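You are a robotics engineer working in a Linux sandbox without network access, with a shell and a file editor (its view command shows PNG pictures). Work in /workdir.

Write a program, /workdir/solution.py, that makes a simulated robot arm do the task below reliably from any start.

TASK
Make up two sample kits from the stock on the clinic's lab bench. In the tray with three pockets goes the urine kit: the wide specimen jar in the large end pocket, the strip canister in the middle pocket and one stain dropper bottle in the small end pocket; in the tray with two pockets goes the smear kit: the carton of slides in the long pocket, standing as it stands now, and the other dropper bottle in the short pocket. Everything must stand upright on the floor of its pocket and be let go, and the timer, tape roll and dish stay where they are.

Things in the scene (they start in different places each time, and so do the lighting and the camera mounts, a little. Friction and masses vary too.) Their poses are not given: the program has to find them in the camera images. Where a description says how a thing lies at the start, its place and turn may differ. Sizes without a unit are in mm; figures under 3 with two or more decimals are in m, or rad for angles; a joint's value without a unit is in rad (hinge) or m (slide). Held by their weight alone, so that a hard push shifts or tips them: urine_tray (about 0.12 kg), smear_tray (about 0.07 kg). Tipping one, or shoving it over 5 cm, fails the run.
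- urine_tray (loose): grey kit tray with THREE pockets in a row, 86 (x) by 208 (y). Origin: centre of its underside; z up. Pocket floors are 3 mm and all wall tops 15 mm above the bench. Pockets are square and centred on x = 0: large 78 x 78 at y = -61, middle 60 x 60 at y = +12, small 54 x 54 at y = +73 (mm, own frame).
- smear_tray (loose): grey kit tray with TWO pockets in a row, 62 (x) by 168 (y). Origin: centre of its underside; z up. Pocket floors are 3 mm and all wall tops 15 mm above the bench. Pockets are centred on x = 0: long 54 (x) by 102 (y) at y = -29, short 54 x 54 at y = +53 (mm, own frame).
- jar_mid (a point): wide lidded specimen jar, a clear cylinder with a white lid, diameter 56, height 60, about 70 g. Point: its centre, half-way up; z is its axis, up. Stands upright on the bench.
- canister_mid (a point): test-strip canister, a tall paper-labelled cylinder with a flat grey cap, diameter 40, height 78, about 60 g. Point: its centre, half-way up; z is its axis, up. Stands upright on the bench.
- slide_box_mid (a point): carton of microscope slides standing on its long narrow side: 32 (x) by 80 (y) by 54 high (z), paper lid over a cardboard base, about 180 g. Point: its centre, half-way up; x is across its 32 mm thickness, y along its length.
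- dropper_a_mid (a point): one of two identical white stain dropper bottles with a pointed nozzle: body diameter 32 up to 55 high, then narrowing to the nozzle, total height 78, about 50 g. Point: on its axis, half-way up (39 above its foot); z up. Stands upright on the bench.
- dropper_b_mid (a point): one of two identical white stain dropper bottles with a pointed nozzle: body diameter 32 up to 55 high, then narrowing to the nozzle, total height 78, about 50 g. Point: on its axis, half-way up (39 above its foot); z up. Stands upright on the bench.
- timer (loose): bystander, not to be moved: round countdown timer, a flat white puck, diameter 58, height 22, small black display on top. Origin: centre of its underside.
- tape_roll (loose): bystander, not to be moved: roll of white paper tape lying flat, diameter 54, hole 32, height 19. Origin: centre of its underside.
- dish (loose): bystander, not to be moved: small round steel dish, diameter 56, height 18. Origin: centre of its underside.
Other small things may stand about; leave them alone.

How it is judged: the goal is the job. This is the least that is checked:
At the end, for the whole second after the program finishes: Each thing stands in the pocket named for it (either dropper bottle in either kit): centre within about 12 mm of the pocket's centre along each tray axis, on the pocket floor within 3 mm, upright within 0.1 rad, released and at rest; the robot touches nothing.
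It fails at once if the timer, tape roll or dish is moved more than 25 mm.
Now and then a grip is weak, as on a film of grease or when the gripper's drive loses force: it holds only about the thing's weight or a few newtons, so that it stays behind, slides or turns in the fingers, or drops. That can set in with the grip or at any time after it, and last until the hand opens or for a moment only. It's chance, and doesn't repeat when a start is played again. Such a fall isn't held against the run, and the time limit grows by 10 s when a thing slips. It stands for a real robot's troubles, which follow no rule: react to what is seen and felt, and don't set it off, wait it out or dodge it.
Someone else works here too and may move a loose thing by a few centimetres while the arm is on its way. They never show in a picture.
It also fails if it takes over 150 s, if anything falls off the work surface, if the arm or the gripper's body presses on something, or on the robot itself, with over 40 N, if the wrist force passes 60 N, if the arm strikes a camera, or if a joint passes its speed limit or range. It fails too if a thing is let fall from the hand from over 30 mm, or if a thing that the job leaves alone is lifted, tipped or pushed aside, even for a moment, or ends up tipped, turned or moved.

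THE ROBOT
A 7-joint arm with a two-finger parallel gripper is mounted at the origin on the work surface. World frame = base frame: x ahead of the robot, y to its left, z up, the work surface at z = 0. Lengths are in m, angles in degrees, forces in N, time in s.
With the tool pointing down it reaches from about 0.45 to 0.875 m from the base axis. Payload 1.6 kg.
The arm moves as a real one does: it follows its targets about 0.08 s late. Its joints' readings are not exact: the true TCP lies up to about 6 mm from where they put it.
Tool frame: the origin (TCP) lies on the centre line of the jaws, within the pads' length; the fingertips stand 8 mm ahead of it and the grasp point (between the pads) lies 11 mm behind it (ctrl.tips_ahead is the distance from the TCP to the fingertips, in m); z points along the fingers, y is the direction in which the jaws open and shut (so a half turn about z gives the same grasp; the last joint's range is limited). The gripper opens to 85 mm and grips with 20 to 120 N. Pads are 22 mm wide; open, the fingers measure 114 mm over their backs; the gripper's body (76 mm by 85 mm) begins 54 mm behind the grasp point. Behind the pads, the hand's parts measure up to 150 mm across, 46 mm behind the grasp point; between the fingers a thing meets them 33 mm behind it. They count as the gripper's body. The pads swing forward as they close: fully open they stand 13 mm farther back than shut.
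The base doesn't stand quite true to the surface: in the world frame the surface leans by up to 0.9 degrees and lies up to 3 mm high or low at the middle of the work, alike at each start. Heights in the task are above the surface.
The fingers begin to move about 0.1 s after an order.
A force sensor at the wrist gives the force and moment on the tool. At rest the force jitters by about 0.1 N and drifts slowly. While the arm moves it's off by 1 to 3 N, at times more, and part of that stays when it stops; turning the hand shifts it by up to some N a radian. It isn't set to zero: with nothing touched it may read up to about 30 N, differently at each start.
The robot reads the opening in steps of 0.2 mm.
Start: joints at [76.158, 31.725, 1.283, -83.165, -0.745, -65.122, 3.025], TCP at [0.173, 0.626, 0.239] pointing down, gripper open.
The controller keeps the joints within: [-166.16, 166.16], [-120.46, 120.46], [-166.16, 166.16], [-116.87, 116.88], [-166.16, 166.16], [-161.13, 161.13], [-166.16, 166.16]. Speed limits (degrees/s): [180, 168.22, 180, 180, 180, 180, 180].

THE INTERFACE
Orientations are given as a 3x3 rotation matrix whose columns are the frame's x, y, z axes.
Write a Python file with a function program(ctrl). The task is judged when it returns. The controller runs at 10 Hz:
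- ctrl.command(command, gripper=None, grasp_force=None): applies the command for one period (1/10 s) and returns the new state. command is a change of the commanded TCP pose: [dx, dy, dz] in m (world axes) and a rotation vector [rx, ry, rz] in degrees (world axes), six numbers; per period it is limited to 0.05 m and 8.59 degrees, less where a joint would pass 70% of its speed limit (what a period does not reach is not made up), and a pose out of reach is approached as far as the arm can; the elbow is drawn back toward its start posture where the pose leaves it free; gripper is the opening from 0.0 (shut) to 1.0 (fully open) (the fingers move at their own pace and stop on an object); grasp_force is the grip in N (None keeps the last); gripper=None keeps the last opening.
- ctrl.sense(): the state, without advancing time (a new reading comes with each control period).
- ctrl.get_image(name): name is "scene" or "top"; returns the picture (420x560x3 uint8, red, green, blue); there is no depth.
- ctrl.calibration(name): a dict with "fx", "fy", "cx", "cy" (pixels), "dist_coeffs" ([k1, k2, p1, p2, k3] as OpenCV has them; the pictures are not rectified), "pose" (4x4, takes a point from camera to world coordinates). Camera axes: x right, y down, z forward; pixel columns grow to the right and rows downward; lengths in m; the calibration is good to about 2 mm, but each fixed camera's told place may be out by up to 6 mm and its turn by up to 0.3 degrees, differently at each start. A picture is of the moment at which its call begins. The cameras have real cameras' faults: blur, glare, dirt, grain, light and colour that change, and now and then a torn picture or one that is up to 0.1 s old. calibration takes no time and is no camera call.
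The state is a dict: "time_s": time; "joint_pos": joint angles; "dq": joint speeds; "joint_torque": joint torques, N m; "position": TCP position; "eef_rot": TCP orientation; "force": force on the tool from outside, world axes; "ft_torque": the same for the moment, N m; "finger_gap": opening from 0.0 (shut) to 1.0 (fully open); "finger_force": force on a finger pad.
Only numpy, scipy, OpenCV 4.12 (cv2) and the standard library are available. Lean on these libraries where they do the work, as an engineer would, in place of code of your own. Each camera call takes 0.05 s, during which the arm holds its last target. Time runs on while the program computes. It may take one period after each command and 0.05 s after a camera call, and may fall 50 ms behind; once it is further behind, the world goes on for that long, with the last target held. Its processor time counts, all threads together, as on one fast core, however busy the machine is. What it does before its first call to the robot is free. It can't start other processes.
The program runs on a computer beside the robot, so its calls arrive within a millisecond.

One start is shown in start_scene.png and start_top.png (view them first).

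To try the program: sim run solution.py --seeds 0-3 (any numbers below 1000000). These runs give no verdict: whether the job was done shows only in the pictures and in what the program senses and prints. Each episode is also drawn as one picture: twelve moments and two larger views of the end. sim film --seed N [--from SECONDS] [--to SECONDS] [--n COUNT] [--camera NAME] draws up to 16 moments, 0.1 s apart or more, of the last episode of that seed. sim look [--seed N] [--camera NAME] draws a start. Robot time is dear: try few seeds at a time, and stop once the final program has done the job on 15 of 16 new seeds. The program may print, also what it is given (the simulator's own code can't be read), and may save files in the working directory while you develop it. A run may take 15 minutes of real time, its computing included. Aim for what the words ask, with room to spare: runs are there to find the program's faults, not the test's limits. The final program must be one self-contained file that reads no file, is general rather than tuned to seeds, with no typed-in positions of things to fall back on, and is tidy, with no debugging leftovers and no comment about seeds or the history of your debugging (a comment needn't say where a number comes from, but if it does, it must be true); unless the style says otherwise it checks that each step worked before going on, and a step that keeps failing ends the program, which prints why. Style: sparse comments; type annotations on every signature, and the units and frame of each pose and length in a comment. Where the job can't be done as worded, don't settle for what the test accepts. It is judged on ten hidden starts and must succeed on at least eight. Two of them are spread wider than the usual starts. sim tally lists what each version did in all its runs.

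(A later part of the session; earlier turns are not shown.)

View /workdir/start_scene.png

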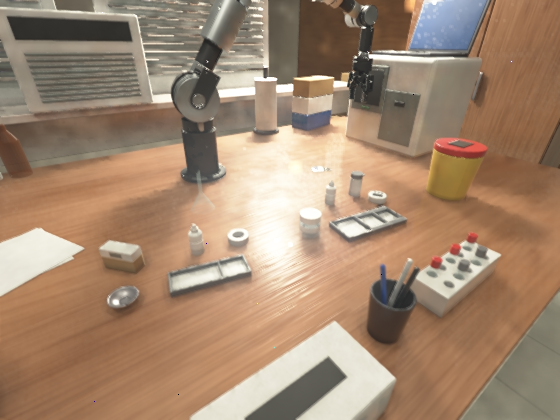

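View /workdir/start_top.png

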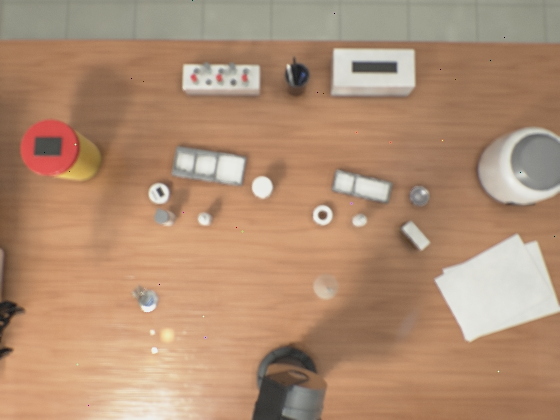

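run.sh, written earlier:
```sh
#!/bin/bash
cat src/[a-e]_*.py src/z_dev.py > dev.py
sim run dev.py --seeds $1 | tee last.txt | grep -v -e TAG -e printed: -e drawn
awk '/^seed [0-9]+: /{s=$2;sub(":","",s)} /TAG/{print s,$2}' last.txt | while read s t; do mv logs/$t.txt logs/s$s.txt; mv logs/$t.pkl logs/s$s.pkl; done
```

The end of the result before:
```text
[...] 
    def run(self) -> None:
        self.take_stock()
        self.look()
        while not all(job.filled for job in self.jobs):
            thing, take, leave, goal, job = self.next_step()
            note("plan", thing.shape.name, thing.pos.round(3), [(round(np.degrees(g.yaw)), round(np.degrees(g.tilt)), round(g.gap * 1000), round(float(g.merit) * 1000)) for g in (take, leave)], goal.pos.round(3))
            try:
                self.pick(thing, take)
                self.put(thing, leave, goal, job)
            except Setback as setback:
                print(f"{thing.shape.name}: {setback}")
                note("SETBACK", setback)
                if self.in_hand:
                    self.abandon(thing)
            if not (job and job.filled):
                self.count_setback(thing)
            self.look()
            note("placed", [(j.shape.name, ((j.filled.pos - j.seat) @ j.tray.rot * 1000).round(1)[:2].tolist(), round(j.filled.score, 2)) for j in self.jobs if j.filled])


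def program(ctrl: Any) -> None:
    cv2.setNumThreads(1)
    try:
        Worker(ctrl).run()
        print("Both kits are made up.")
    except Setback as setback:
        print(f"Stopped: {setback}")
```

```bash
cd /workdir && cat src/z_dev.py; sim film --seed 123 --from 14 --to 66 --n 16 --camera scene
```

```bash
cd /workdir && cat src/b_shapes.py src/c_vision.py
```

```text


import pickle, os, time, traceback
_LOG = []; _SN = []; _C = [None]
def note(*a):
    _LOG.append(f"{_C[0].sense()['time_s']:6.1f} " + ' '.join(str(x) for x in a))
_prog = program
class _Spy:
    def __init__(s, c): s.c = c; s.tips_ahead = c.tips_ahead; s.log = []; s.ims = []
    def command(s, *a, **k):
        st = s.c.command(*a, **k); s.log.append(st); return st
    def sense(s): return s.c.sense()
    def calibration(s, n): return s.c.calibration(n)
    def get_image(s, n): return s.c.get_image(n)
_snap = Worker.snap; _load = Camera.load
def _l(self, frames, *a):
    a_, b_, c_ = frames; self.raw = np.maximum(np.minimum(a_, b_), np.minimum(np.maximum(a_, b_), c_)); _load(self, frames, *a)
Camera.load = _l
def _s(self):
    _snap(self)
    _SN.append(dict(state=self.arm.state, top=self.top.raw, scene=self.side.raw, side=(self.side.rot, self.side.pos), offset=self.offset, things=[(t.shape.name, t.pos, t.rot) for t in self.things]))
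Worker.snap = _s
def program(ctrl):
    _C[0] = ctrl; spy = _Spy(ctrl); cal = {n: ctrl.calibration(n) for n in ('top', 'scene')}
    tag = '%08x' % (int(abs(cal['top']['pose'][0, 3]) * 1e9) % 2**32)
    print('TAG', tag)
    try: _prog(spy)
    finally:
        open(f'logs/{tag}.txt', 'w').write('\n'.join(_LOG) + '\n')
        pickle.dump(dict(log=spy.log, snaps=_SN, cal=cal), open(f'logs/{tag}.pkl', 'wb'))
picture: /workdir/pics/part_5_123.png
```

```text
# ---------------------------------------------------------------- shapes

FLOOR = 0.003  # pocket floor above the bench, m
WHITE, SHADED, GREY, DARK, BLACK = (0.92, 0.12), (0.55, 0.12), (0.5, 0.08), (0.22, 0.2), (0.15, 0.08)
SIDE, PALE, LIT, CARD = (0.4, 0.42), (0.55, 0.25), (0.9, 0.2), (0.0, 0.72)


@dataclass(frozen=True, eq=False)
class Shape:
    """Convex parts listed from the foot up; m, own frame, origin under the centre."""
    name: str
    size: tuple[float, float, float]
    parts: list[tuple[Array, Tone]]
    period: float = 0.0  # turn about z after which it looks the same; 0 if round
    pockets: tuple[float, ...] = ()  # y of each pocket's centre


def frustum(r0: float, z0: float, r1: float, z1: float) -> Array:
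    """Corner points in m, from radii and heights in mm."""
    a = np.linspace(0, 2 * np.pi, 20, endpoint=False)
    return np.array([(r * np.cos(t), r * np.sin(t), z) for r, z in ((r0, z0), (r1, z1)) for t in a]) / 1000


def disc(r: float, z: float) -> Array:
    return frustum(r, z, r, z)[:20]


def block(xs: Iterable[float], ys: Iterable[float], zs: Iterable[float]) -> Array:
    """Corner points in m, from bounds in mm."""
    return np.array([(x, y, z) for x in xs for y in ys for z in zs]) / 1000


def tray_shape(name: str, width: float, length: float, pockets: list[tuple[float, float, float]]) -> Shape:
    """Sizes in mm; a pocket is (centre y, size x, size y) in the tray's frame."""
    w, floors, walls, edge = width / 2, [], [], -length / 2
    for y, sx, sy in pockets:
        span = (y - sy / 2, y + sy / 2)
        walls += [((-w, w), (edge, span[0])), ((-w, -sx / 2), span), ((sx / 2, w), span)]
        floors.append((block((-sx / 2, sx / 2), span, (3,)), WHITE))
        edge = span[1]
    walls.append(((-w, w), (edge, length / 2)))
    parts = floors + [(block(xs, ys, zs), tone) for xs, ys in walls for zs, tone in (((1, 15), DARK), ((15,), GREY))]
    return Shape(name, (width / 1000, length / 1000, 0.015), parts, 2 * np.pi, tuple(p[0] / 1000 for p in pockets))


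URINE_TRAY = tray_shape("urine tray", 86, 208, [(-61, 78, 78), (12, 60, 60), (73, 54, 54)])
SMEAR_TRAY = tray_shape("smear tray", 62, 168, [(-29, 54, 102), (53, 54, 54)])
JAR = Shape("jar", (0.056, 0.056, 0.060), [
    (frustum(27, 0, 27, 46), SIDE), (frustum(28, 46, 28, 60), SIDE), (disc(28, 60), WHITE)])
CANISTER = Shape("canister", (0.040, 0.040, 0.078), [
    (frustum(19.5, 0, 19.5, 65), SIDE), (frustum(20, 65, 20, 77), DARK), (disc(20, 77), GREY)])
CARTON = Shape("carton", (0.032, 0.080, 0.054), [
    (block((-16, 16), (-40, 40), (0, 31)), CARD), (block((-16, 16), (-40, 40), (31, 54)), SIDE),
    (block((-16, 16), (-40, 40), (54,)), WHITE)], np.pi)
DROPPER = Shape("dropper", (0.032, 0.032, 0.078), [
    (frustum(16, 0, 16, 54.5), SIDE), (frustum(15.5, 54.5, 11, 59.5), (0.8, 0.2)), (frustum(10, 60, 2.5, 78), (0.6, 0.3))])
TIMER = Shape("timer", (0.058, 0.058, 0.022), [
    (frustum(29, 0, 29, 22), SIDE), (disc(28, 22), WHITE), (disc(14, 22), GREY)])
TAPE = Shape("tape roll", (0.054, 0.054, 0.019), [
    (frustum(27, 0, 27, 19), SIDE), (disc(27, 19), WHITE), (disc(15, 19), (0.2, 0.35))])
DISH = Shape("dish", (0.056, 0.056, 0.018), [(frustum(18, 0, 28, 18), (0.05, 0.4)), (disc(28, 18), (0.6, 0.0))])
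TRAYS, STOCK = (URINE_TRAY, SMEAR_TRAY), (JAR, CANISTER, CARTON, DROPPER, DROPPER)
INVENTORY = (*TRAYS, *STOCK, TIMER, TAPE, DISH)


@dataclass(eq=False)
class Thing:
    shape: Shape
    pos: Array  # origin, m, world frame
    rot: Array  # own axes in the world frame
    score: float = 0.0  # how well it fitted when last looked at

    def world(self, points: Array) -> Array:
        """Points from its own frame to the world frame, m."""
        return points @ self.rot.T + self.pos

    @property
    def centre(self) -> Array:
        return self.world(UP * self.shape.size[2] / 2)

    @property
    def corners(self) -> Array:
        return self.world(np.vstack([points for points, _ in self.shape.parts]))

    @property
    def top(self) -> float:
        return float(self.corners[:, 2].max())

    @property
    def upright(self) -> bool:
        return self.rot[2, 2] > 0.85

    def moved(self, shift: Array, yaw: float = 0.0) -> Thing:
        """A copy turned about the vertical through its centre, then shifted."""
        spin = turn(yaw)
        return Thing(self.shape, self.centre + spin @ (self.pos - self.centre) + shift, spin @ self.rot)

    def swung(self, rotvec: Array, pivot: Array) -> Thing:
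        spin = Rotation.from_rotvec(rotvec).as_matrix()
        return Thing(self.shape, pivot + spin @ (self.pos - pivot), spin @ self.rot)

    def clearance(self, points: Array) -> Array:
        """Lower bound on the level distance from the footprint to each point; negative inside."""
        edges = ConvexHull(self.corners[:, :2]).equations
        return (points[..., :2] @ edges[:, :2].T + edges[:, 2]).max(axis=-1)

    def seats(self) -> Array:
        """Centres of a tray's pocket floors."""
        return self.world(np.array([(0.0, y, FLOOR) for y in self.shape.pockets]).reshape(-1, 3))

    def footprint(self) -> Array:
        return cv2.convexHull(self.corners[:, :2].astype(np.float32))


def resting(shape: Shape, rot: Array, p: Array) -> Thing:
    """The shape on the bench with its centre over p."""
    thing = Thing(shape, np.zeros(3), rot)
    return thing.moved(on_bench(p) - (*thing.centre[:2], thing.corners[:, 2].min()))


def overlap(a: Thing, b: Thing) -> float:
    """Share of the smaller footprint that the two have in common."""
    fa, fb = a.footprint() * 1000, b.footprint() * 1000
    return cv2.intersectConvexConvex(fa, fb)[0] / min(cv2.contourArea(fa), cv2.contourArea(fb))


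def collide(a: Thing, b: Thing) -> bool:
    """Whether two poses claim the same room; trays and the hand can share a footprint with a thing."""
    return bool(a.shape.pockets) == bool(b.shape.pockets) and b.shape in INVENTORY and overlap(a, b) > 0.25


def apart(a: Thing, b: Thing) -> float:
    """How far the farthest point moves between two poses of one thing, m."""
    return float(np.linalg.norm(a.corners - b.corners, axis=1).max())


def hand_parts(tcp: Array, rot: Array, gap: float) -> list[Thing]:
    """The gripper's two linked fingers and its body at a TCP pose; linkage in mm, tool frame (y, z)."""
    pad, base, crank = gap * 500, np.array([13.2, -93.7]), np.array([30.6, -99.7])
    knuckle = np.array([pad + 7.6, base[1] + pad_swing(gap) * 1000])
    angle = np.arctan2(*(knuckle - base)[::-1]) - np.arctan2(44, 37)
    elbow, heel = crank + turn(angle)[:2, :2] @ (31.5, -3.8), knuckle + (18, -6.5)

    def link(a: Array, b: Array, half_width: float) -> Array:
        rim = disc(5.5, 0)[::4, :2] * 1000
        return np.array([(x, *(end + r)) for x in (-half_width, 0, half_width) for end in (a, b) for r in rim]) / 1000

    finger = [block((-11, 0, 11), (pad, pad + 12), (knuckle[1], knuckle[1] + 44.5)), link(base, knuckle, 17),
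              link(crank, elbow, 6), link(elbow, heel, 13), link(knuckle, heel, 11)]
    body = [np.vstack([block((-16, 16), (-36, 36), (-116, -96)), block((-16, 16), (-16, 16), (-75,))]),
            frustum(37.5, -140, 37, -115)]
    groups = [(finger, pad), ([p * (1, -1, 1) for p in finger], -pad), (body, 0.0)]
    return [Thing(Shape("hand", (0.022, 0.012, 0.0), [(p - (0, y / 1000, 0), BLACK) for p in parts]),
                  tcp + rot[:, 1] * y / 1000, rot) for parts, y in groups]


def pad_swing(gap: float) -> float:
    """Length of a finger's swinging link along the tool's z axis, m."""
    return float(np.sqrt(0.0575 ** 2 - (gap / 2 - 0.0056) ** 2))


# ---------------------------------------------------------------- vision

WORK_X, WORK_Y, WORK_REACH = (0.24, 0.82), (-0.56, 0.56), (0.32, 0.88)  # searched bench, m, world frame
FINE = 4  # drawing samples per pixel
WEIGHTS = np.array([1.0, 0.7], np.float32)  # shadows make the wood channel the less telling


class Camera:
    def __init__(self, name: str, calibration: dict[str, Any], blur: float) -> None:
        self.name, self.blur = name, blur  # blur in pixels
        self.k = np.array([[calibration["fx"], 0, calibration["cx"]], [0, calibration["fy"], calibration["cy"]], [0, 0, 1]])
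        self.distortion = np.asarray(calibration["dist_coeffs"], float)
        pose = np.asarray(calibration["pose"], float)
        self.rot, self.pos = pose[:3, :3], pose[:3, 3]  # camera frame to world frame
        self.planes = self.bare = np.zeros((0, 0, 2), np.float32)
        self.hidden = np.zeros((0, 0), np.uint8)

    def project(self, points: Array) -> Array:
        """Undistorted pixels of points in m, world frame."""
        q = (points - self.pos) @ self.rot @ self.k.T
        return q[..., :2] / np.maximum(q[..., 2:], 0.03)

    def cast(self, pixel: Array, z: float) -> Array:
        """The world point at height z that a pixel looks at."""
        ray = self.rot @ np.linalg.solve(self.k, (*pixel, 1.0))
        return self.pos + ray * (z - self.pos[2]) / ray[2]

    def cover(self, hulls: Iterable[Array], size: tuple[int, ...]) -> Array:
        mask = np.zeros(size[:2], np.uint8)
        for points in hulls:
            cv2.fillConvexPoly(mask, cv2.convexHull(np.round(self.project(points)).astype(np.int32)), 1)
        return mask

    def load(self, frames: list[Array], blockers: Sequence[Array] = ()) -> None:
        """Unmix three pictures into planes of white and wood; blockers are hulls that hide things."""
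        a, b, c = frames
        middle = np.maximum(np.minimum(a, b), np.minimum(np.maximum(a, b), c))  # the median drops a torn picture
        image = cv2.undistort(middle.astype(np.float32), self.k, self.distortion)
        self.hidden = self.cover(blockers, image.shape)
        work = self.cover([block((350, 760), (-400, 400), (0,))], image.shape)
        pixels = image[work > self.hidden] if np.any(work > self.hidden) else image[work > 0]
        wood = np.median(pixels[::5], axis=0)
        paleness = pixels[:, 2] - pixels[:, 0] * wood[2] / wood[0]
        white = pixels[paleness >= np.percentile(paleness, 99)].mean(axis=0)
        planes = cv2.transform(image, np.linalg.pinv(np.column_stack([white, wood])))
        small = cv2.resize(planes, None, fx=0.25, fy=0.25, interpolation=cv2.INTER_AREA)
        small = np.clip(small * 100 + 50, 0, 255).astype(np.uint8)
        bare = cv2.merge([cv2.medianBlur(c, 25) for c in cv2.split(small)]).astype(np.float32)
        self.planes, self.bare = planes * WEIGHTS, (cv2.resize(bare, image.shape[1::-1]) - 50) / 100 * WEIGHTS

    def window(self, points: Array, margin: int) -> tuple[int, int, int, int]:
        """Pixel bounds (left, top, right, bottom) around world points, cut to the picture."""
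        pixels = self.project(points)
        limit = self.hidden.shape[::-1]
        low = np.clip(pixels.min(axis=0) - margin, 0, np.subtract(limit, 2)).astype(int)
        high = np.clip(pixels.max(axis=0) + margin + 1, low + 2, limit).astype(int)
        return low[0], low[1], high[0], high[1]

    def layers(self, things: Sequence[Thing]) -> list[tuple[Thing, Array, Tone]]:
        """All parts in painting order. A filled pocket is shaded; a thing's side is paler in one, or when it lies."""
        groups, seated = [], []
        stock = [t for t in things if t.shape in STOCK]
        for tray in (t for t in things if t.shape.pockets):
            parts, count = tray.shape.parts, len(tray.shape.pockets)
            for seat, (points, tone) in zip(tray.seats(), parts):
                inside = [t for t in stock if np.hypot(*(t.centre - seat)[:2]) < 0.03 and t.centre[2] - seat[2] < 0.06]
                seated += inside
                groups.append((np.inf, tray, [(points, SHADED if inside else tone)]))
            for i in range(count, len(parts), 2):
                middle = tray.world((parts[i][0][0] + parts[i][0][-1]) / 2)
                groups.append((np.hypot(*(middle - self.pos)[:2]), tray, parts[i:i + 2]))
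        for thing in (t for t in things if not t.shape.pockets):
            lying = thing.shape in STOCK and not thing.upright
            side = LIT if lying else PALE if thing in seated else SIDE
            parts = [(points, side if tone is SIDE else tone) for points, tone in thing.shape.parts]
            from_head = (self.pos - thing.centre) @ thing.rot[:, 2] > 0
            distance = np.hypot(*(thing.centre - self.pos)[:2]) - 0.04 * lying  # it may lie across walls
            groups.append((distance, thing, parts if from_head else parts[::-1]))
        return [(thing, *part) for _, thing, parts in sorted(groups, key=lambda g: -g[0]) for part in parts]

    def draw(self, box: tuple[int, int, int, int], shown: Sequence[Thing], others: Sequence[Thing] = ()) -> Array:
        """Four planes for a window: white, wood, the share that things cover, the share that `shown` covers."""
        width, height = box[2] - box[0], box[3] - box[1]
        canvas = np.zeros((height * FINE, width * FINE, 4), np.uint8)
        for thing, points, tone in self.layers([*shown, *others]):
            pixels = (self.project(thing.world(points)) - box[:2] + 0.5) * FINE - 0.5
            hull = cv2.convexHull(np.round(pixels * 16).astype(np.int32))
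            cv2.fillConvexPoly(canvas, hull, (*(200.0 * WEIGHTS * tone), 200, 200 * (thing in shown)), shift=4)
        image = cv2.resize(canvas, (width, height), interpolation=cv2.INTER_AREA).astype(np.float32) / 200
        return cv2.GaussianBlur(image, (0, 0), self.blur)

    def propose(self, thing: Thing, reach: float, planes: Array) -> list[tuple[float, Thing]]:
        """Best template matches for a thing slid up to `reach` m over the bench."""
        box = self.window(thing.corners, 4)
        drawing = self.draw(box, [thing])
        template = drawing[..., :2] - drawing[..., 2:3] * self.bare[box[1]:box[3], box[0]:box[2]]
        area = self.window(np.vstack([thing.corners + d for d in block((-1e3, 1e3), (-1e3, 1e3), (0,)) * reach]), 5)
        match = cv2.matchTemplate(planes[area[1]:area[3], area[0]:area[2]], template, cv2.TM_CCOEFF_NORMED)
        found = []
        for v, u in np.argwhere((match == maximum_filter(match, 7)) & (match > 0.3)):
            pixel = self.project(thing.centre) + (u + area[0] - box[0], v + area[1] - box[1])
            shift = self.cast(pixel, thing.centre[2]) - thing.centre
            if np.abs(shift).max() <= reach:
                found.append((float(match[v, u]), thing.moved(shift + UP * (BENCH[:2] @ shift[:2]))))
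        return found


class Patch:
    """The pixels around some things in one picture, for judging poses near theirs."""

    def __init__(self, camera: Camera, shown: Sequence[Thing], others: Sequence[Thing]) -> None:
        self.camera = camera
        self.box = box = camera.window(np.vstack([t.corners for t in shown]), 7)
        self.others = [t for t in others if self.touches(camera.window(t.corners, 2))]
        crop = np.s_[box[1]:box[3], box[0]:box[2]]
        drawing = camera.draw(box, shown, self.others)
        own = drawing[..., 3] > 0.5
        near = cv2.dilate(own.astype(np.uint8), cv2.getStructuringElement(cv2.MORPH_ELLIPSE, (11, 11)))
        self.mask = near > camera.hidden[crop]
        whole = cv2.contourArea(cv2.convexHull(camera.project(np.vstack([t.corners for t in shown])).astype(np.float32)))
        self.visible = min(1.0, np.count_nonzero(own & self.mask) / max(whole, 1.0))
        v, u = np.nonzero(self.mask)
        self.ramp = np.linalg.qr(np.column_stack([np.ones(len(u)), u, v]))[0]
        self.seen = self.flatten(camera.planes[crop][self.mask])
        free = self.mask & (drawing[..., 2] < 0.05)
        self.bench = np.median(camera.planes[crop][free] if free.sum() > 20 else camera.bare[crop].reshape(-1, 2), axis=0)
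        self.empty = max(float(np.sum(self.residual([]) ** 2)), 1e-6)

    def touches(self, box: tuple[int, int, int, int]) -> bool:
        return box[0] < self.box[2] and box[2] > self.box[0] and box[1] < self.box[3] and box[3] > self.box[1]

    def flatten(self, values: Array) -> Array:
        return (values - self.ramp @ (self.ramp.T @ values)).ravel()

    def residual(self, shown: Sequence[Thing]) -> Array:
        """What is left of the picture once the drawing is taken off, with its contrast and lighting fitted."""
        drawing = self.camera.draw(self.box, shown, self.others)[self.mask]
        tones, cover = self.flatten(drawing[:, :2]), self.flatten(drawing[:, 2:3] * self.bench)
        model = tones - cover
        left = self.seen - model * np.clip(model @ self.seen / (model @ model + 1e-6), 0.15, 1.5)
        tones -= model * (model @ tones) / (model @ model + 1e-6)
        return left - tones * np.clip(tones @ left / (tones @ tones + 1e-6), -0.4, 0.4)

    def score(self, shown: Sequence[Thing]) -> float:
        """Share of the otherwise unexplained pattern that the things explain."""
        return max(0.0, 1 - float(np.sum(self.residual(shown) ** 2)) / self.empty)


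def fit(cameras: Sequence[Camera], pose: Callable[[Array], list[Thing]], count: int,
        others: Sequence[Thing]) -> tuple[Array, float]:
    """Refine the `count` parameters of a pose (each in about mm, from zero); return them and a score."""
    x = np.zeros(count)
    patches = [p for p in (Patch(c, pose(x), others) for c in cameras) if p.visible > 0.15]
    if not patches:
        return x, 0.0
    scales = [1 / max(np.linalg.norm(p.residual(pose(x))), 1e-3) for p in patches]

    def residual(x: Array) -> Array:
        shown = pose(x)
        return np.concatenate([p.residual(shown) * s for p, s in zip(patches, scales)] + [x * 0.01])

    def jacobian(x: Array) -> Array:
        return np.column_stack([(residual(x + d) - residual(x - d)) / 2 for d in np.eye(count)])

    x = least_squares(residual, x, jacobian, x_scale=5.0, ftol=5e-3, max_nfev=8).x
    return x, float(np.average([p.score(pose(x)) for p in patches], weights=[p.visible for p in patches]))


def slide(thing: Thing, x: Array) -> Thing:
    """Apply as many as are given, all in mm: two shifts over the bench, a turn at its ends, a lift, a pitch at its ends."""
    dx, dy, swing, lift, pitch = np.append(x, np.zeros(5 - len(x))) / 1000
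    half = max(thing.shape.size) / 2
    if pitch:
        thing = thing.swung(np.cross(thing.rot[:, 2], UP) * pitch / half, thing.centre)
    return thing.moved(np.array([dx, dy, BENCH[:2] @ (dx, dy) + lift]), swing / half)


def on_tray(thing: Thing, others: Sequence[Thing]) -> bool:
    return any(t.shape.pockets and t.clearance(thing.corners).min() < 0 for t in others)


def refine(cameras: Sequence[Camera], thing: Thing, others: Sequence[Thing]) -> tuple[float, Thing]:
    if thing.upright:
        count = 3 if thing.shape.period else 2
    else:
        count = 5 if on_tray(thing, others) else 3
    x, score = fit(cameras, lambda x: [slide(thing, x)], count, others)
    return score, slide(thing, x)


def distinct(found: list[tuple[float, Thing]], count: int) -> list[Thing]:
    """The best few proposals that differ in place or heading."""
    kept: list[Thing] = []
    for _, thing in sorted(found, key=lambda f: -f[0]):
        if all(np.linalg.norm(thing.centre - k.centre) > 0.015 or np.trace(thing.rot.T @ k.rot) < 1.5 for k in kept):
            kept.append(thing)
            if len(kept) == count:
                break
    return kept


def headings(shape: Shape) -> list[Array]:
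    return [turn(a) for a in np.arange(0, shape.period or 0.1, np.radians(12))]


def fallen_poses(shape: Shape) -> list[Array]:
    """Orientations of a thing that has tipped over: own z level, at every heading."""
    rolls = (0, 90) if shape.period else (0,)
    return [Rotation.from_euler("ZYZ", (a, 90, roll), degrees=True).as_matrix() for roll in rolls for a in range(0, 360, 20)]


def sweep(camera: Camera, shape: Shape, rots: Sequence[Array], planes: Array, count: int) -> list[Thing]:
    """Proposals from the whole work area, searched in tiles because perspective changes across it."""
    half = 0.29 if shape.pockets else 0.097
    xs, ys = (np.arange(low + half, high + half, 2 * half) for low, high in (WORK_X, WORK_Y))
    found = [f for x in xs for y in ys for rot in rots
             for f in camera.propose(resting(shape, rot, np.array([x, y])), half + 0.012, planes)]
    return distinct([f for f in found if in_work_area(f[1].centre)], count)


def in_work_area(p: Array) -> bool:
    return WORK_X[0] < p[0] < WORK_X[1] and WORK_Y[0] < p[1] < WORK_Y[1] and WORK_REACH[0] < np.hypot(*p[:2]) < WORK_REACH[1]


def without(camera: Camera, things: Sequence[Thing]) -> Array:
    """The planes with known things and hidden pixels blanked."""
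    known = cv2.dilate(camera.cover([t.corners for t in things], camera.hidden.shape), np.ones((3, 3), np.uint8))
    return (camera.planes - camera.bare) * ((known | camera.hidden) == 0)[..., None]


def align(side: Camera, things: Sequence[Thing]) -> None:
    """Correct the side camera's pose so that it sees things where the top camera found them."""
    points, pixels, weights = [], [], []
    for thing in things:
        others = [t for t in things if t is not thing]
        score, seen = refine([side], refine([side], thing, others)[1], others)
        for y in thing.shape.pockets or (0.0,):
            local = np.array([0.0, y, thing.shape.size[2] / 2])
            points.append(thing.world(local))
            pixels.append(side.project(seen.world(local)))
            weights.append(score ** 2)
    rot, pos = side.rot, side.pos

    def residual(x: Array) -> Array:
        side.rot, side.pos = Rotation.from_rotvec(x[:3] * 0.004).as_matrix() @ rot, pos + x[3:] * 0.006
        return np.append((side.project(np.array(points)) - pixels) * np.array(weights)[:, None] / 0.3, x)

    residual(least_squares(residual, np.zeros(6), loss="soft_l1").x)


def best_fit(cameras: Sequence[Camera], guesses: Sequence[Thing], others: Sequence[Thing]) -> tuple[float, Thing | None]:
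    fits = [f for f in (refine(cameras, g, others) for g in guesses) if not any(collide(f[1], t) for t in others)]
    fits = [refine(cameras, thing, others) for _, thing in sorted(fits, key=lambda f: -f[0])[:3]]
    return max(fits, key=lambda f: f[0], default=(0.0, None))


def bench_guesses(cameras: Sequence[Camera], shape: Shape, rots: Sequence[Array], others: Sequence[Thing]) -> list[Thing]:
    return [g for c in cameras for g in sweep(c, shape, rots, without(c, others), 5)]


def tray_guesses(cameras: Sequence[Camera], shape: Shape, tray: Thing, others: Sequence[Thing]) -> list[Thing]:
    """Try a grid of poses over a tray, where a pale thing has no outline for templates to match."""
    patches = [Patch(c, [tray], [t for t in others if t is not tray]) for c in cameras]
    nx, ny = np.ceil(np.array(tray.shape.size[:2]) / 0.04)
    points = tray.world(block(np.arange(-nx, nx + 1, 1.5) * 18, np.arange(-ny, ny + 1) * 20, (0,)))
    guesses = [resting(shape, rot, p).moved(UP * 0.01) for p in points for rot in fallen_poses(shape)[:9:2]]
    guesses = [g for g in guesses if not any(t.clearance(g.centre) < 0.01 for t in others if not t.shape.pockets)]
    best = distinct([(sum(p.score([tray, g]) for p in patches), g) for g in guesses], 5)
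    standing = [Thing(shape, seat, tray.rot) for seat in tray.seats()]
    return [*standing, *best, *(g.moved(np.zeros(3), np.pi) for g in best)]


def survey(top: Camera, side: Camera) -> list[Thing]:
    """Find the things of the inventory, trays first, and bring the two cameras into agreement."""
    chosen: list[Thing] = []

    def wanted(shape: Shape) -> bool:
        return sum(t.shape is shape for t in chosen) < INVENTORY.count(shape)

    # The side camera has no say until the trays have aligned it.
    for shapes, say in ((TRAYS, 0.0), (INVENTORY[len(TRAYS):], 0.4)):
        planes = without(top, chosen)
        candidates = []
        for shape in dict.fromkeys(shapes):
            for guess in sweep(top, shape, headings(shape), planes, 4 if shape.period else 7):
                above, thing = refine([top], guess, chosen)
                aside = refine([side], thing, chosen)[0] if say else 0.0
                candidates.append(((1 - say) * above + say * aside, thing))
        for score, thing in sorted(candidates, key=lambda c: -c[0]):
            if score > 0.55 and wanted(thing.shape) and all(overlap(thing, t) < 0.2 for t in chosen):
                chosen.append(thing)
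        for _ in range(2 if chosen else 0):
            align(side, chosen)
        for shape in shapes:
            if wanted(shape):
                score, thing = best_fit((top, side), bench_guesses((top, side), shape, headings(shape), chosen), chosen)
                chosen += [thing] if score > 0.45 else []
    return [right_way_round((top, side), t, [o for o in chosen if o is not t]) if t.shape.pockets else t for t in chosen]


def evidence(cameras: Sequence[Camera], a: Thing, b: Thing, others: Sequence[Thing]) -> float:
    """Log of how much more misfit pose b leaves than pose a on the same pixels, summed over the cameras."""
    patches = [p for p in (Patch(c, [a, b], others) for c in cameras) if p.visible > 0.1]
    return sum(float(np.log(np.sum(p.residual([b]) ** 2) / np.sum(p.residual([a]) ** 2))) for p in patches)


def right_way_round(cameras: Sequence[Camera], tray: Thing, others: Sequence[Thing]) -> Thing:
    """A tray's outline is the same end for end, so let its dividing walls decide."""
    kept, flipped = (refine(cameras, tray.moved(np.zeros(3), yaw), others)[1] for yaw in (0.0, np.pi))
    return kept if evidence(cameras, kept, flipped, others) >= 0 else flipped


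def track(cameras: Sequence[Camera], thing: Thing, others: Sequence[Thing]) -> tuple[float, Thing]:
    """Refit a thing where it was, or a few centimetres away if it fits clearly better there."""
    best = refine(cameras, thing, others)
    if best[0] > 0.85 and apart(best[1], thing) < 0.004:
        return best
    best = refine(cameras, best[1], others)
    yaws = np.radians([-24, -12, 0, 12, 24]) if thing.shape.period or not thing.upright else [0.0]
    found = []
    for camera in cameras:
        planes = without(camera, others)
        found += [f for yaw in yaws for f in camera.propose(thing.moved(np.zeros(3), yaw), 0.07, planes)]
    for guess in distinct(found, 3):
        score, rival = refine(cameras, guess, others)
        if score > best[0] and not any(collide(rival, t) for t in others) and evidence(cameras, rival, best[1], others) > 0.3:
            best = score, rival
    return best


class HandEye:
    """Where the cameras see the TCP less where the arm reads it: a small shift, turn and stretch over the bench."""

    def __init__(self) -> None:
        self.terms = np.zeros(4)  # shift in x and y, then turn and stretch at 1 m from the middle of the work; mm
        self.rows, self.values = list(np.diag([1 / 6, 1 / 6, 1 / 3.5, 1 / 3.5])), [0.0] * 4

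    @staticmethod
    def basis(p: Array) -> Array:
        x, y = p[0] - np.mean(WORK_X), p[1]
        return np.array([[1, 0, -y, x], [0, 1, x, y], [0, 0, 0, 0]]) / 1000

    def at(self, p: Array) -> Array:
        """The offset near a point; m, world frame."""
        return self.basis(p) @ self.terms

    def add(self, p: Array, offset: Array, eye: Array) -> None:
        """Take in a sighting from `eye`, which tells nothing along its line of sight."""
        across = np.cross(p - eye, UP)
        for direction, noise in ((across, 0.001), (np.cross(across, p - eye), 0.002)):
            weighted = direction / np.linalg.norm(direction) / noise
            self.rows.append(weighted @ self.basis(p))
            self.values.append(weighted @ offset)
        self.terms = least_squares(lambda x: np.array(self.rows) @ x - self.values, self.terms, loss="soft_l1", f_scale=1.5).x
```

View /workdir/pics/part_5_123.png

```bash
cd /workdir && ./run.sh 123; grep -v ' look ' logs/s123.txt | cut -c1-220
```

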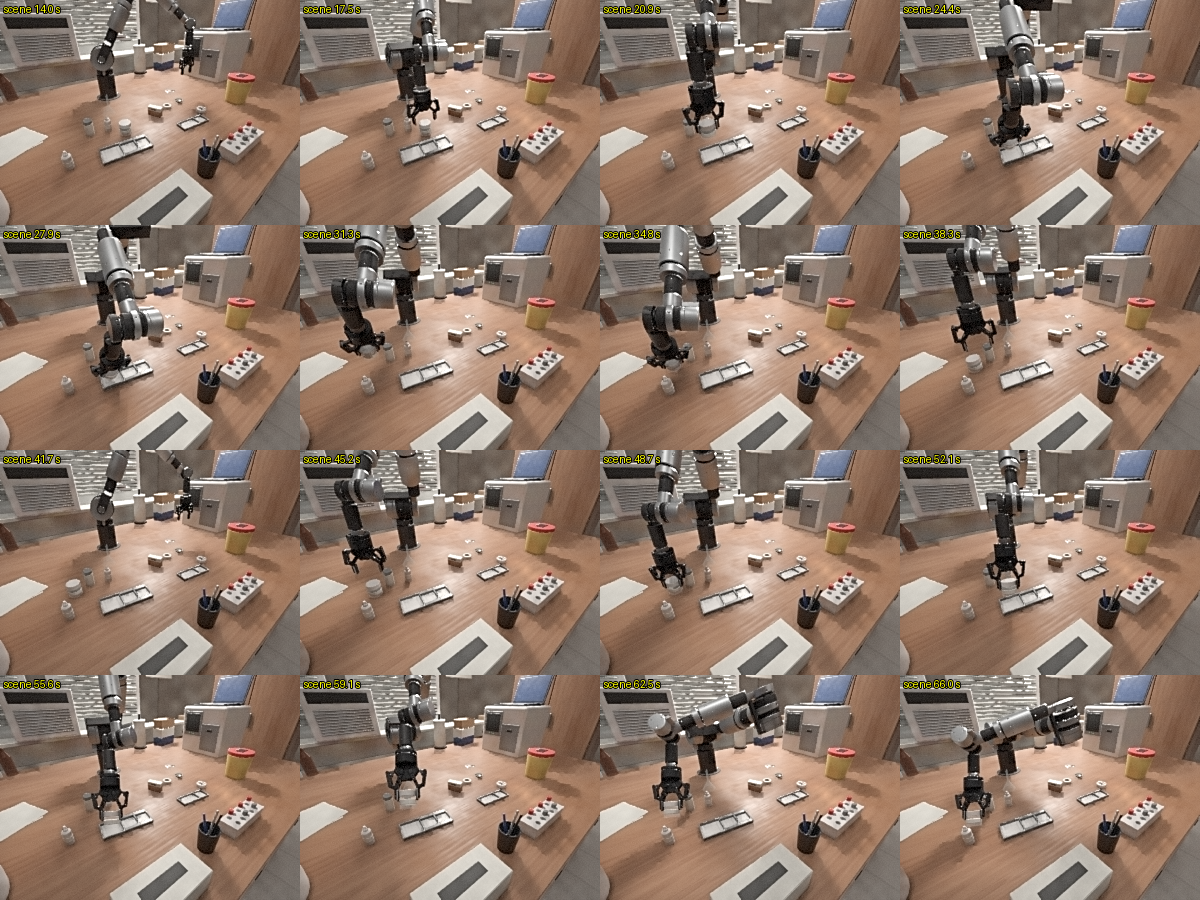

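```text
seed 123: stopped at 150.01 s: out of time (150.01 s, 19.21 s of it while the program computed)
  peaks (forces smoothed over 0.04 s; joint_speed as a share of its limit): {'wrist_N': 13.98, 'joint_speed': 0.7}; upsets: ['jar was moved 18 mm at 7.4 s']
    jar: the jar seems to have been moved
    jar: it does not go down to the pocket's floor
    jar: the arm cannot reach the pose
    jar: the arm cannot reach the pose
    jar: the arm cannot reach the pose
1 run
   5.3 hand top 0.82 [-1.8 10.1] was [0. 0.]
   6.0 plan jar [ 0.464 -0.111  0.005] [(10, 0, 85, 28), (10, 0, 72, 21)] [ 0.576 -0.234  0.006]
   8.9 hand top 0.0 [-1.5  8.5] was [-1.5  8.5]
   8.9 hand scene 0.69 [-2.   9.2] was [-1.5  8.5]
   9.4 glance urine tray 0.73 2.2
   9.5 glance jar 0.81 16.9
   9.5 SETBACK the jar seems to have been moved
  12.5 hand top 0.82 [-1.8 10.2] was [-1.6  9.5]
  13.2 placed []
  13.3 plan jar [ 0.48  -0.118  0.005] [(-10, 0, 85, 29), (-10, 0, 72, 21)] [ 0.576 -0.234  0.006]
  16.2 hand top 0.0 [-1.7  9. ] was [-1.7  9. ]
  16.2 hand scene 0.62 [3.3 7.2] was [-1.7  9. ]
  16.4 glance urine tray 0.74 1.2
  16.4 glance jar 0.89 0.8
  16.5 glance dropper 0.82 0.9
  21.0 hand scene 0.42 [5.5 9.3] was [-0.5  8.7]
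  21.6 glance urine tray 0.76 1.4
  22.0 sag 0.35 [[0.53, -2.53, 22.45], [0.51, -8.22, -27.55]]
  23.7 touch True 10.1
  24.6 hand scene 0.6 [2.2 8.4] was [0.8 9.1]
  25.0 glance urine tray 0.59 1.6
  25.3 sag 0.0 [[0.1, -10.78, 2.1], [0.05, -6.42, 14.69]]
  27.3 touch True 10.2
  27.3 SETBACK it does not go down to the pocket's floor
  36.1 release 27.3 55.2
  41.4 hand top 0.79 [-1.7 10. ] was [-1.5  9.4]
  41.9 placed []
  42.1 plan jar [ 0.417 -0.33   0.004] [(-30, 0, 85, 28), (-30, 0, 72, 21)] [ 0.576 -0.234  0.006]
  45.8 hand top 0.0 [1.1 8.2] was [1.1 8.2]
  45.8 hand scene 0.8 [6.9 8.4] was [1.1 8.2]
  46.0 glance canister 0.76 0.3
  46.1 glance jar 0.65 0.4
  50.7 hand scene 0.4 [6.7 7.6] was [1.4 9.1]
  51.3 glance urine tray 0.77 1.3
  51.7 sag 0.38 [[0.57, -8.22, -27.66], [0.54, -3.31, 22.09]]
  54.3 touch True 12.2
  57.9 SETBACK the arm cannot reach the pose
  66.5 release 27.7 55.2
  72.7 hand top 0.78 [-1.9  9.1] was [-1.6  9.5]
  75.1 find dropper [(0.47, [0.54, -0.382, 0.042], [0.0, 0.0, 1.0]), (0.73, [0.54, -0.383, 0.042], [0.0, 0.0, 1.0])]
  75.1 placed []
  75.3 plan jar [ 0.504 -0.355  0.003] [(-30, 0, 85, 29), (-30, 0, 72, 21)] [ 0.576 -0.234  0.006]
  79.2 hand top 0.0 [1.6 8.6] was [1.6 8.6]
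  79.2 hand scene 0.79 [6.8 8.9] was [1.6 8.6]
  79.8 glance urine tray 0.57 0.7
  79.8 glance dropper 0.55 1.2
  79.9 glance jar 0.78 2.0
  84.3 hand scene 0.39 [7.4 7.6] was [1.7 9.2]
  84.9 glance urine tray 0.78 1.6
  85.3 sag 0.37 [[0.55, -7.28, -27.55], [0.54, -2.38, 22.17]]
  88.0 touch True 12.0
  91.5 SETBACK the arm cannot reach the pose
 100.2 release 27.5 55.2
 106.3 hand top 0.79 [-1.9  8.8] was [-1.6  9.3]
 108.4 find dropper [(0.43, [0.541, -0.383, 0.042], [0.0, 0.0, 1.0]), (0.64, [0.54, -0.383, 0.042], [0.0, 0.0, 1.0])]
 108.4 placed []
 108.6 plan jar [ 0.498 -0.359  0.003] [(-20, 0, 85, 29), (-20, 0, 72, 21)] [ 0.576 -0.234  0.006]
 112.5 hand top 0.0 [2.1 8.6] was [2.1 8.6]
 112.5 hand scene 0.77 [8.4 8.8] was [2.1 8.6]
 112.7 glance dropper 0.46 1.9
 112.8 glance jar 0.67 2.4
 117.2 hand scene 0.42 [7.5 7.5] was [2.2 9.2]
 118.0 glance urine tray 0.78 1.8
 118.3 sag 0.39 [[0.59, -10.97, -28.46], [0.57, -1.95, 22.37]]
 121.0 touch False 14.8
 125.2 SETBACK the arm cannot reach the pose
 133.9 release 27.1 55.2
 140.0 hand top 0.78 [-1.7  9.5] was [-1.6  9. ]
 140.6 placed []
 140.8 plan jar [ 0.495 -0.359  0.003] [(-20, 0, 85, 29), (-20, 0, 72, 21)] [ 0.576 -0.234  0.006]
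 144.7 hand top 0.0 [3.  8.5] was [3.  8.5]
 144.7 hand scene 0.78 [7.9 9. ] was [3.  8.5]
 144.9 glance dropper 0.47 1.3
 144.9 glance jar 0.78 2.6
 149.3 hand scene 0.4 [7.8 7.8] was [2.8 9.2]
 149.9 glance urine tray 0.77 2.2
```

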